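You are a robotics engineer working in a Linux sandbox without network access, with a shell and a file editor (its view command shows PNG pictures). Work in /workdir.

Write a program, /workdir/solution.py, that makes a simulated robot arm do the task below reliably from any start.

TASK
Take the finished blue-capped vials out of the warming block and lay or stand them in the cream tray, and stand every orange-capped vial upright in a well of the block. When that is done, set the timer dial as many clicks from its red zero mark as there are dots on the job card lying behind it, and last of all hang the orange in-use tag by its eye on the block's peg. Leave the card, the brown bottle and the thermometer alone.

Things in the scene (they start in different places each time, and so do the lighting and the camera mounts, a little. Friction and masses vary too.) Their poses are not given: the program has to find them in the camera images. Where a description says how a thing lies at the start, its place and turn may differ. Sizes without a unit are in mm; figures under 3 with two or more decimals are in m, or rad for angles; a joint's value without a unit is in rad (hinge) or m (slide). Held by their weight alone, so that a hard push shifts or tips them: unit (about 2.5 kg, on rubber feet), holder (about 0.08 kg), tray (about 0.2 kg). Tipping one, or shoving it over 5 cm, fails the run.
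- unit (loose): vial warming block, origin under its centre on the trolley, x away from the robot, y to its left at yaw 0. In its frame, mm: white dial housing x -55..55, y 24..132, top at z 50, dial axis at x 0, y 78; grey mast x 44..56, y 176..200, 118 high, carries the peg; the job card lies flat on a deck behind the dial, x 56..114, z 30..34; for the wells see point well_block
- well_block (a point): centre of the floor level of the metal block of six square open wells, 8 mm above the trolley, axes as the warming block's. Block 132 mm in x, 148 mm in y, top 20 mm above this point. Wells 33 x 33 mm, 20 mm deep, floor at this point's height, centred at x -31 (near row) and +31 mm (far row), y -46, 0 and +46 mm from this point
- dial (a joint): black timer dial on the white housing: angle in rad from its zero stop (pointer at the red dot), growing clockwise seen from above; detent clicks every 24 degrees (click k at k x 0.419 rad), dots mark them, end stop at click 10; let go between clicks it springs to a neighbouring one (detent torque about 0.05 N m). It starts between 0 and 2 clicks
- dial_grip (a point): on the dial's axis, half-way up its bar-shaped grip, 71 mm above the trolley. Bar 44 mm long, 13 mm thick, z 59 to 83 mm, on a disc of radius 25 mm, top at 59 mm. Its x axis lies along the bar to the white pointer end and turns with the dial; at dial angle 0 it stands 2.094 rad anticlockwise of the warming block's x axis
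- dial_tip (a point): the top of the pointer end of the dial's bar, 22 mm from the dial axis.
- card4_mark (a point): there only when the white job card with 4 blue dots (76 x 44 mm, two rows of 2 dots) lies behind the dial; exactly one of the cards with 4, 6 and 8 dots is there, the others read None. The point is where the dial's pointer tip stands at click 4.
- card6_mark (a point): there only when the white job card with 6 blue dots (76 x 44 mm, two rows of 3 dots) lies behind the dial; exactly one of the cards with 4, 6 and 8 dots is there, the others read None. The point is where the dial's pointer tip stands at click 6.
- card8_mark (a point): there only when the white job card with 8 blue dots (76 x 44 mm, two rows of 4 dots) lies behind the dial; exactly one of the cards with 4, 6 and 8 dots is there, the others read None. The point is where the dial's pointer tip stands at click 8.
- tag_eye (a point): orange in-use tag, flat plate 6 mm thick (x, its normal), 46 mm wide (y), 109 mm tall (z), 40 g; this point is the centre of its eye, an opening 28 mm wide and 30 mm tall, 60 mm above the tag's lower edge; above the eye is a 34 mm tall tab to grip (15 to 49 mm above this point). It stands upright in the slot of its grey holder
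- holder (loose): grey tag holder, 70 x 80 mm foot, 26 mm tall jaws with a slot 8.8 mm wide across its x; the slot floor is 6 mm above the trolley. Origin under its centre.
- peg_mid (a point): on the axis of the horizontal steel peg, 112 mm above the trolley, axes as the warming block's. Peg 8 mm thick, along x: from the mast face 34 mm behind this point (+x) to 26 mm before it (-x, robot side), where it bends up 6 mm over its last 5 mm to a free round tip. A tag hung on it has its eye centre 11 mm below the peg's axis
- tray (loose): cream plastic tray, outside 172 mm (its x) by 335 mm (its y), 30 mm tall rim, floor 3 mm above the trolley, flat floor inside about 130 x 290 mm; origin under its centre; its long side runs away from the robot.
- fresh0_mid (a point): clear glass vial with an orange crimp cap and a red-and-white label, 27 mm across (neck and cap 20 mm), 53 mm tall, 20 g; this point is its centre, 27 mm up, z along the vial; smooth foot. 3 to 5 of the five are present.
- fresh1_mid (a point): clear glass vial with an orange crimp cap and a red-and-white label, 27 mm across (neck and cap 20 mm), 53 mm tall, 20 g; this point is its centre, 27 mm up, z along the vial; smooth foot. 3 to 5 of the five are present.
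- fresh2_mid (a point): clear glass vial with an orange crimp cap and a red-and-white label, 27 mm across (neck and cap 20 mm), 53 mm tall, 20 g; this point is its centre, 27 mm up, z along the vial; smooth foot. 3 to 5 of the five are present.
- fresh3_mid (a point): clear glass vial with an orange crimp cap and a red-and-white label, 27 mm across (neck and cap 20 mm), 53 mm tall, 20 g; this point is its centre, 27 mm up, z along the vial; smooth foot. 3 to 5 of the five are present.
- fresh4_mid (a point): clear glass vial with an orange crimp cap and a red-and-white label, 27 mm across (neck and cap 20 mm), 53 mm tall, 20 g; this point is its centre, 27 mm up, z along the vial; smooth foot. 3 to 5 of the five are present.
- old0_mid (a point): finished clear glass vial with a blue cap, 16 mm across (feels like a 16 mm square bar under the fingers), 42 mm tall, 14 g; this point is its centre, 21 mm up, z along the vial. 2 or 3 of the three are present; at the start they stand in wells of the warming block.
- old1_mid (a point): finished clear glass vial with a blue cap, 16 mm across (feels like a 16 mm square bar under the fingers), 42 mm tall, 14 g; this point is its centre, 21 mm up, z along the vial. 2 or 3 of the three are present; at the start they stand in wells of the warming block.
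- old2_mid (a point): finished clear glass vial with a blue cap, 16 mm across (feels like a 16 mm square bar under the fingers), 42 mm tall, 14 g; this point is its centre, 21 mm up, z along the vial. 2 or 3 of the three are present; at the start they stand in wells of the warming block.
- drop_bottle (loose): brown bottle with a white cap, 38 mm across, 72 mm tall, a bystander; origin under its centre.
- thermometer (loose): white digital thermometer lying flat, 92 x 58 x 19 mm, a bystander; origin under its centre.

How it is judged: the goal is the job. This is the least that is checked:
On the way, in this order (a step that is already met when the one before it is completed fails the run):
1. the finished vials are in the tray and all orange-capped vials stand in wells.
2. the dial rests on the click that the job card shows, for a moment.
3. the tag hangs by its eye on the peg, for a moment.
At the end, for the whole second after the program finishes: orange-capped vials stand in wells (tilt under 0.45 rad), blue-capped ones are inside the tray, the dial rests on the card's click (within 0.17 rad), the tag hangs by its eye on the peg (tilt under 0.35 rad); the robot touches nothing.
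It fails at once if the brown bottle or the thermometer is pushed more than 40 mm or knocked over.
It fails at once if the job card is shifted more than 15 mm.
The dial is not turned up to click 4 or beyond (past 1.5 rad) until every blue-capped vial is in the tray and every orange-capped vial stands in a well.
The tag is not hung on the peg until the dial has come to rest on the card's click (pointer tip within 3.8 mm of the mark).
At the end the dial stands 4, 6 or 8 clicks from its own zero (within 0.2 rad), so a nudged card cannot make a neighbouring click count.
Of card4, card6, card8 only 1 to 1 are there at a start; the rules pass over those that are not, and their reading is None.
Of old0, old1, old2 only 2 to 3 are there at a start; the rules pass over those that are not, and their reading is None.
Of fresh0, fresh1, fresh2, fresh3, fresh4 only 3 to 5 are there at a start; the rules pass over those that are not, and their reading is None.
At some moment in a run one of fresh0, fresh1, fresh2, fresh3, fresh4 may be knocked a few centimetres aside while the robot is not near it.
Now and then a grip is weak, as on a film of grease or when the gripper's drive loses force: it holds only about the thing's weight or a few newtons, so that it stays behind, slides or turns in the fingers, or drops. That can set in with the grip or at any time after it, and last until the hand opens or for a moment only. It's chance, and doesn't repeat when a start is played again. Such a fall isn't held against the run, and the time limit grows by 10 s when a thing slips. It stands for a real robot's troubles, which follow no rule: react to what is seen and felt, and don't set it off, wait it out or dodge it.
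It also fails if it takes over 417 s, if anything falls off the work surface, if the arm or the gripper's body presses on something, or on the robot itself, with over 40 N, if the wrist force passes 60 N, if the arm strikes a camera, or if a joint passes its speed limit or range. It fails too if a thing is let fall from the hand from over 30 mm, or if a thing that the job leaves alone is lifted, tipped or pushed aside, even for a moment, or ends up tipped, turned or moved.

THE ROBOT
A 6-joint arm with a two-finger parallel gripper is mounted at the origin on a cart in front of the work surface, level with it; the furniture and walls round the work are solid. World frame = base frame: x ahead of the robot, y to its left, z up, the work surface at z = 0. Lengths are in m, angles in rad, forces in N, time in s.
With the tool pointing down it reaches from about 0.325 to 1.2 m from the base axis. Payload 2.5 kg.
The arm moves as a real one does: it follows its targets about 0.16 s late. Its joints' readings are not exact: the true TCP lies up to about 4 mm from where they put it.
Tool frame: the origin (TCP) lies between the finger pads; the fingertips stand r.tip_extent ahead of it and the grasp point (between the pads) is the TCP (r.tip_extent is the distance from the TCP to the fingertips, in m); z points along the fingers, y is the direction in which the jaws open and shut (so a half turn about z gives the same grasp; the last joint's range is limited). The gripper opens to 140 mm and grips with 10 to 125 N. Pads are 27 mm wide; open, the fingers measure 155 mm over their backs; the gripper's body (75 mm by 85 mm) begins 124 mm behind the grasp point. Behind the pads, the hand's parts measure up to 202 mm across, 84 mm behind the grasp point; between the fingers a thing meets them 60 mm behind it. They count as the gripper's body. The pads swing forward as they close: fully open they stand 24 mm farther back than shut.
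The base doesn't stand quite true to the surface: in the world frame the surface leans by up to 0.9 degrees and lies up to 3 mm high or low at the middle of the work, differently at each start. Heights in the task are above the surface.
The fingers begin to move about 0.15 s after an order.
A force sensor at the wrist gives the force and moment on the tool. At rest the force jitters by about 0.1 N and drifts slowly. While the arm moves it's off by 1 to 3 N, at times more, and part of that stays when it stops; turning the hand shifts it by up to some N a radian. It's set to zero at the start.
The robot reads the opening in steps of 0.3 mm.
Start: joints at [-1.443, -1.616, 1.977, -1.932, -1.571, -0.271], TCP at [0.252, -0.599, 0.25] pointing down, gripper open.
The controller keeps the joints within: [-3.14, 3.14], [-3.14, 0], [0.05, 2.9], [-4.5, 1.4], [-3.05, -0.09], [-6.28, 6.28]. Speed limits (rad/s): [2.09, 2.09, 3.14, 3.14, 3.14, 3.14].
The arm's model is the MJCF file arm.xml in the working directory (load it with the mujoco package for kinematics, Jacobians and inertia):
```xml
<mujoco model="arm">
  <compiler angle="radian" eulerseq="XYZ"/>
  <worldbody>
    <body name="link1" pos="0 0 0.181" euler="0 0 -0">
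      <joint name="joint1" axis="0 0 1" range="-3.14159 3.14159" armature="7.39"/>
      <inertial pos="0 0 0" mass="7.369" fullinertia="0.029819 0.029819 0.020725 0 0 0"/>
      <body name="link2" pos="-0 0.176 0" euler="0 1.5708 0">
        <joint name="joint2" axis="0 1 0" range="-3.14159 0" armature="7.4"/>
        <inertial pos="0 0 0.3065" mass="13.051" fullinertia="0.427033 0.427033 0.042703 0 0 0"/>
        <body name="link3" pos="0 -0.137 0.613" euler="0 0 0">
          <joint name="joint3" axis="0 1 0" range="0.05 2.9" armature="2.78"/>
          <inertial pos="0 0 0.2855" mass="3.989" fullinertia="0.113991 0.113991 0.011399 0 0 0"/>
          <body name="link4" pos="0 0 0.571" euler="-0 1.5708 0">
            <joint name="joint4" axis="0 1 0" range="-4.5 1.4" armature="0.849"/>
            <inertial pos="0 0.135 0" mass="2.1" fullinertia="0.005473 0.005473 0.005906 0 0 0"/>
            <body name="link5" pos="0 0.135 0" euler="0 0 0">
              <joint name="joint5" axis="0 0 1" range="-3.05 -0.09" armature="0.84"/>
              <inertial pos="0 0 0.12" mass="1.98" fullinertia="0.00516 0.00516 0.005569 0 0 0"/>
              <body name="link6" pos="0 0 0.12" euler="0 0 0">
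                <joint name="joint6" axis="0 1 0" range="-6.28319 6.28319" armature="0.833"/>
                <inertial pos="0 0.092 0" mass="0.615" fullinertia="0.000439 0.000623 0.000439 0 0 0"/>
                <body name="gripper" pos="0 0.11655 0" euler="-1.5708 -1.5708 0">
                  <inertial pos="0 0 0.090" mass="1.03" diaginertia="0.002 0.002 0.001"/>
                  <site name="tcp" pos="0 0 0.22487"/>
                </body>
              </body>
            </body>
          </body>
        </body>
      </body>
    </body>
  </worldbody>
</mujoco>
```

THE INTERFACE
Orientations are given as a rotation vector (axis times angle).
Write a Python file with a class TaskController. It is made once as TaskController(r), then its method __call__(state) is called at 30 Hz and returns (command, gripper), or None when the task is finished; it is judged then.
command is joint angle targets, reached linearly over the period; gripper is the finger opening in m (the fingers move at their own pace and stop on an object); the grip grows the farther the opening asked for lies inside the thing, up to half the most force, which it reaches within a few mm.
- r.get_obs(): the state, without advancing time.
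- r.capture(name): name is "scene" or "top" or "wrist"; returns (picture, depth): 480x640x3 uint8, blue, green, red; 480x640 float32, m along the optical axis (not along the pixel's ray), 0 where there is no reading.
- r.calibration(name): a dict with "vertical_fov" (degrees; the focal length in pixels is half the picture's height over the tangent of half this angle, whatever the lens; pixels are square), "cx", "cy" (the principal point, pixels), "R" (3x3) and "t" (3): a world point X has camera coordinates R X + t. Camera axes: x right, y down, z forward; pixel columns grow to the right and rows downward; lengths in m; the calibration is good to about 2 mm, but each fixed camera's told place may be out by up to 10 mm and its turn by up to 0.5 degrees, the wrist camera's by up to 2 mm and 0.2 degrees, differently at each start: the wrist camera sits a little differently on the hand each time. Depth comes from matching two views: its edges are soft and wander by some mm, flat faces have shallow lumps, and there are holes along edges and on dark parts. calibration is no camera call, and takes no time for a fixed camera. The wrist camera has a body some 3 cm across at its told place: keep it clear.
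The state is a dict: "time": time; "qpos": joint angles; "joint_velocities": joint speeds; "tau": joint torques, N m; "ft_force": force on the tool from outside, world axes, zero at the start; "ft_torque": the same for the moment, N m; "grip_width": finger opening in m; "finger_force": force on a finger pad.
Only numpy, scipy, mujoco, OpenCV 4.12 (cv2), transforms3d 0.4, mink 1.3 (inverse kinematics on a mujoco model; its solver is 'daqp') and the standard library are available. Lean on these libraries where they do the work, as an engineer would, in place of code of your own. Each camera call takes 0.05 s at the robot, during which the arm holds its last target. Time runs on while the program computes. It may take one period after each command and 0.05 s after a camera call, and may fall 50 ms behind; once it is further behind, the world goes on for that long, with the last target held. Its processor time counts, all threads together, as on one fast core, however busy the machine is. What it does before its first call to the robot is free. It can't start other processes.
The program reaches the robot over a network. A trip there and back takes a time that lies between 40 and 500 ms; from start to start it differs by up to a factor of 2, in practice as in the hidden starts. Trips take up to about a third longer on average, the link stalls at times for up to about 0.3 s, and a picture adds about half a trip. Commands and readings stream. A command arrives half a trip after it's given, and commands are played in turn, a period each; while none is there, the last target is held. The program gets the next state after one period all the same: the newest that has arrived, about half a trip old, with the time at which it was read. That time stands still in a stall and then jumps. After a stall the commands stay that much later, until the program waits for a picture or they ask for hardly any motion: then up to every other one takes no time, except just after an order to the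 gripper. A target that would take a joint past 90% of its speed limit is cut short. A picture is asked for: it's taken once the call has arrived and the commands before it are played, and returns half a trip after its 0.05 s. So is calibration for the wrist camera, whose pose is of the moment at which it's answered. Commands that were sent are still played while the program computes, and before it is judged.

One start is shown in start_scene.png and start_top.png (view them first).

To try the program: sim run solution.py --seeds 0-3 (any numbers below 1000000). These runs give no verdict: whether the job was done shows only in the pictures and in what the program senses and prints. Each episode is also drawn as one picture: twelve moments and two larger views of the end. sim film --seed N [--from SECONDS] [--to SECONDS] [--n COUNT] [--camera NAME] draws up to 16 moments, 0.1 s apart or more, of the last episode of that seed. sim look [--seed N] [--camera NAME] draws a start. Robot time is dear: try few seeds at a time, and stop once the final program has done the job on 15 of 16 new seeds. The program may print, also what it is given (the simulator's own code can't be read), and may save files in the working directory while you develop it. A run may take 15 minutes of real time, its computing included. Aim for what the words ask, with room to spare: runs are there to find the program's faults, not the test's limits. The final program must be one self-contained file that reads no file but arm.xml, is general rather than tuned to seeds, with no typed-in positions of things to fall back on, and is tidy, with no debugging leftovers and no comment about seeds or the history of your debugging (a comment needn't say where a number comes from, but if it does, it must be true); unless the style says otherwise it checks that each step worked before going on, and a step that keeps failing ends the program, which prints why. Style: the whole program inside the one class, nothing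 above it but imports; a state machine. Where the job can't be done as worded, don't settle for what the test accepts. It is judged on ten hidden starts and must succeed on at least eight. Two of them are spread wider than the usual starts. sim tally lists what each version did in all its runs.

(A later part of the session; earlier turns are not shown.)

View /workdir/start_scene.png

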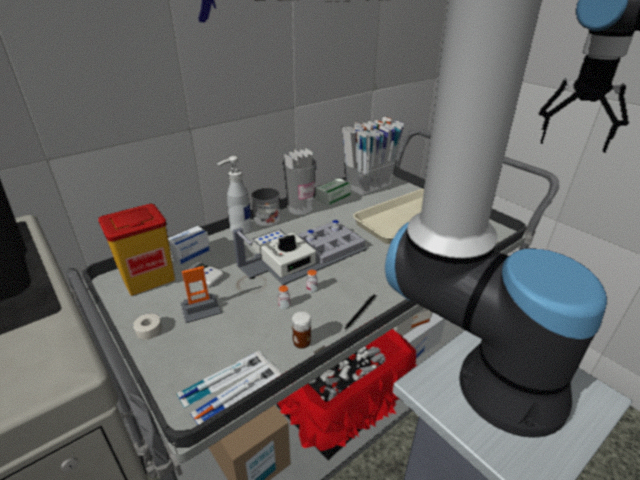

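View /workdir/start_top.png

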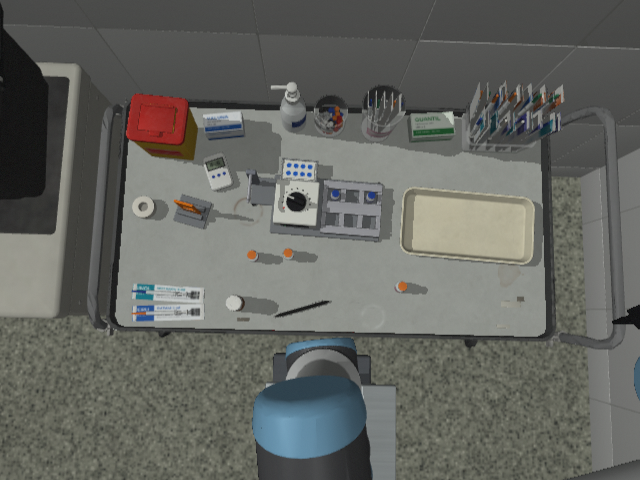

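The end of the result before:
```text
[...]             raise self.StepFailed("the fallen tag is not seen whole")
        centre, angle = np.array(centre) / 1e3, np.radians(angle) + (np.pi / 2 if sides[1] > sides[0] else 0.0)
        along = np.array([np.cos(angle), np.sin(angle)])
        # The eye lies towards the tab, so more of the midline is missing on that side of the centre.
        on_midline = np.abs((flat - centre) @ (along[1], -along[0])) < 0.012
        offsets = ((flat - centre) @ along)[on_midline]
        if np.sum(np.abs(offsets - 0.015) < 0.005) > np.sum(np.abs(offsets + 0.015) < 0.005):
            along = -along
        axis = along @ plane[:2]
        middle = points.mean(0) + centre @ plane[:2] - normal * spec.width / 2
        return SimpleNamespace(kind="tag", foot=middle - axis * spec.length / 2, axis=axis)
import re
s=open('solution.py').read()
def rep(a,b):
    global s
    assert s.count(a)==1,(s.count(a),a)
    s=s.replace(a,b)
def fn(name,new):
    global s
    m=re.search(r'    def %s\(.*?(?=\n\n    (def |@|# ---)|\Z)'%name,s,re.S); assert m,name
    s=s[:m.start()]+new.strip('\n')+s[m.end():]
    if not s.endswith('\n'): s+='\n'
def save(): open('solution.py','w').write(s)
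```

```bash
cd /workdir && cat off.py; ls d/9157 | tail -30; awk 'length>120{print FILENAME": "FNR": "length}' solution.py; grep -n print solution.py; python -m pyflakes solution.py 2>&1 | head
```

```text
import pickle, glob, numpy as np, cv2, importlib
from types import SimpleNamespace
from solution import TaskController
def load(path):
    name,im,d,snap=pickle.load(open(path,'rb'))
    c=TaskController(SimpleNamespace(tip_extent=.019,capture=lambda n:(im,d)))
    c.__dict__.update(snap); c.state=dict(c.state,qpos=c.q)
    return c
def drive(g):
    try:
        while 1: next(g)
    except StopIteration as e: return e.value
def sheet(paths,out='m.png',cols=3,z=False):
    t=[]
    for p in paths:
        name,im,d,snap=pickle.load(open(p,'rb')); im=im.copy()
        cv2.putText(im,p[2:],(5,470),0,.6,(0,255,255),2); t.append(im)
    while len(t)%cols: t.append(t[0]*0)
    cv2.imwrite(out,np.vstack([np.hstack(t[i:i+cols]) for i in range(0,len(t),cols)]))
def sample(c,v,xy,h):
    P=np.concatenate([c.from_frame(c.unit,xy),np.full(xy.shape[:-1]+(1,),h)],-1)
    C=(P-v.eye)@np.linalg.inv(v.axes@c.hand_eye[0]).T
    return cv2.remap(v.image[...,1].astype('f4'),(C[...,0]/C[...,2]*v.focal+c.wrist_lens['cx']).astype('f4'),(C[...,1]/C[...,2]*v.focal+c.wrist_lens['cy']).astype('f4'),cv2.INTER_CUBIC)
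def welloff(c,v):
    out=[]; ds=np.arange(-.005,.005,.0001)
    for ax in (0,1):
        sc=np.zeros(len(ds))
        for w in c.WELLS:
            for sg in (-1,1):
                xy=np.zeros((len(ds),20,2)); xy[...,ax]=w[ax]+sg*.0165+ds[:,None]; xy[...,1-ax]=w[1-ax]+np.linspace(-.013,.013,20)
                g=sample(c,v,xy,.028); g=np.gradient(np.median(g,1))*sg; sc+=np.clip(g,0,4)
        out.append(ds[np.argmax(cv2.GaussianBlur(sc[:,None],(0,0),3))]*1e3)
    return np.round(out,1)
def ortho(c,v,h,x0,x1,y0,y1,s=.0003):
    X,Y=np.meshgrid(np.arange(x1,x0,-s),np.arange(y1,y0,-s),indexing='ij')
    P=np.dstack([c.from_frame(c.unit,np.dstack([X,Y])),np.full(X.shape,h)])
    C=(P-v.eye)@np.linalg.inv(v.axes@c.hand_eye[0]).T
    im=cv2.remap(v.image,(C[...,0]/C[...,2]*v.focal+c.wrist_lens['cx']).astype('f4'),(C[...,1]/C[...,2]*v.focal+c.wrist_lens['cy']).astype('f4'),cv2.INTER_CUBIC)
    for w in c.WELLS: cv2.rectangle(im,(round((y1-w[1]-.0165)/s),round((x1-w[0]-.0165)/s)),(round((y1-w[1]+.0165)/s),round((x1-w[0]+.0165)/s)),(0,0,255),1)
    return im
019_put_in_well.pkl
020_inspect_block.pkl
021_approach.pkl
022_put_in_well.pkl
023_inspect_block.pkl
024_approach.pkl
025_approach.pkl
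026_put_in_well.pkl
027_inspect_block.pkl
028_survey.pkl
029_inspect_block.pkl
030_set_dial.pkl
031_set_dial.pkl
032_find_tag.pkl
033_pick.pkl
034_hang_tag.pkl
035_hang_tag.pkl
036_survey.pkl
037_find_tag.pkl
038_survey.pkl
039_find_tag.pkl
040_survey.pkl
041_find_tag.pkl
042_survey.pkl
043_find_tag.pkl
044_survey.pkl
045_find_tag.pkl
046_survey.pkl
047_find_tag.pkl
trace.pk
solution.py: 782: 124
127:                print(f"{self.state['time']:.0f} s, {step.__name__}: {why}")
129:                    print(f"Giving up, as {step.__name__} keeps failing: {why}")
219:            print("Done: vials changed, timer set, tag hung.")
```

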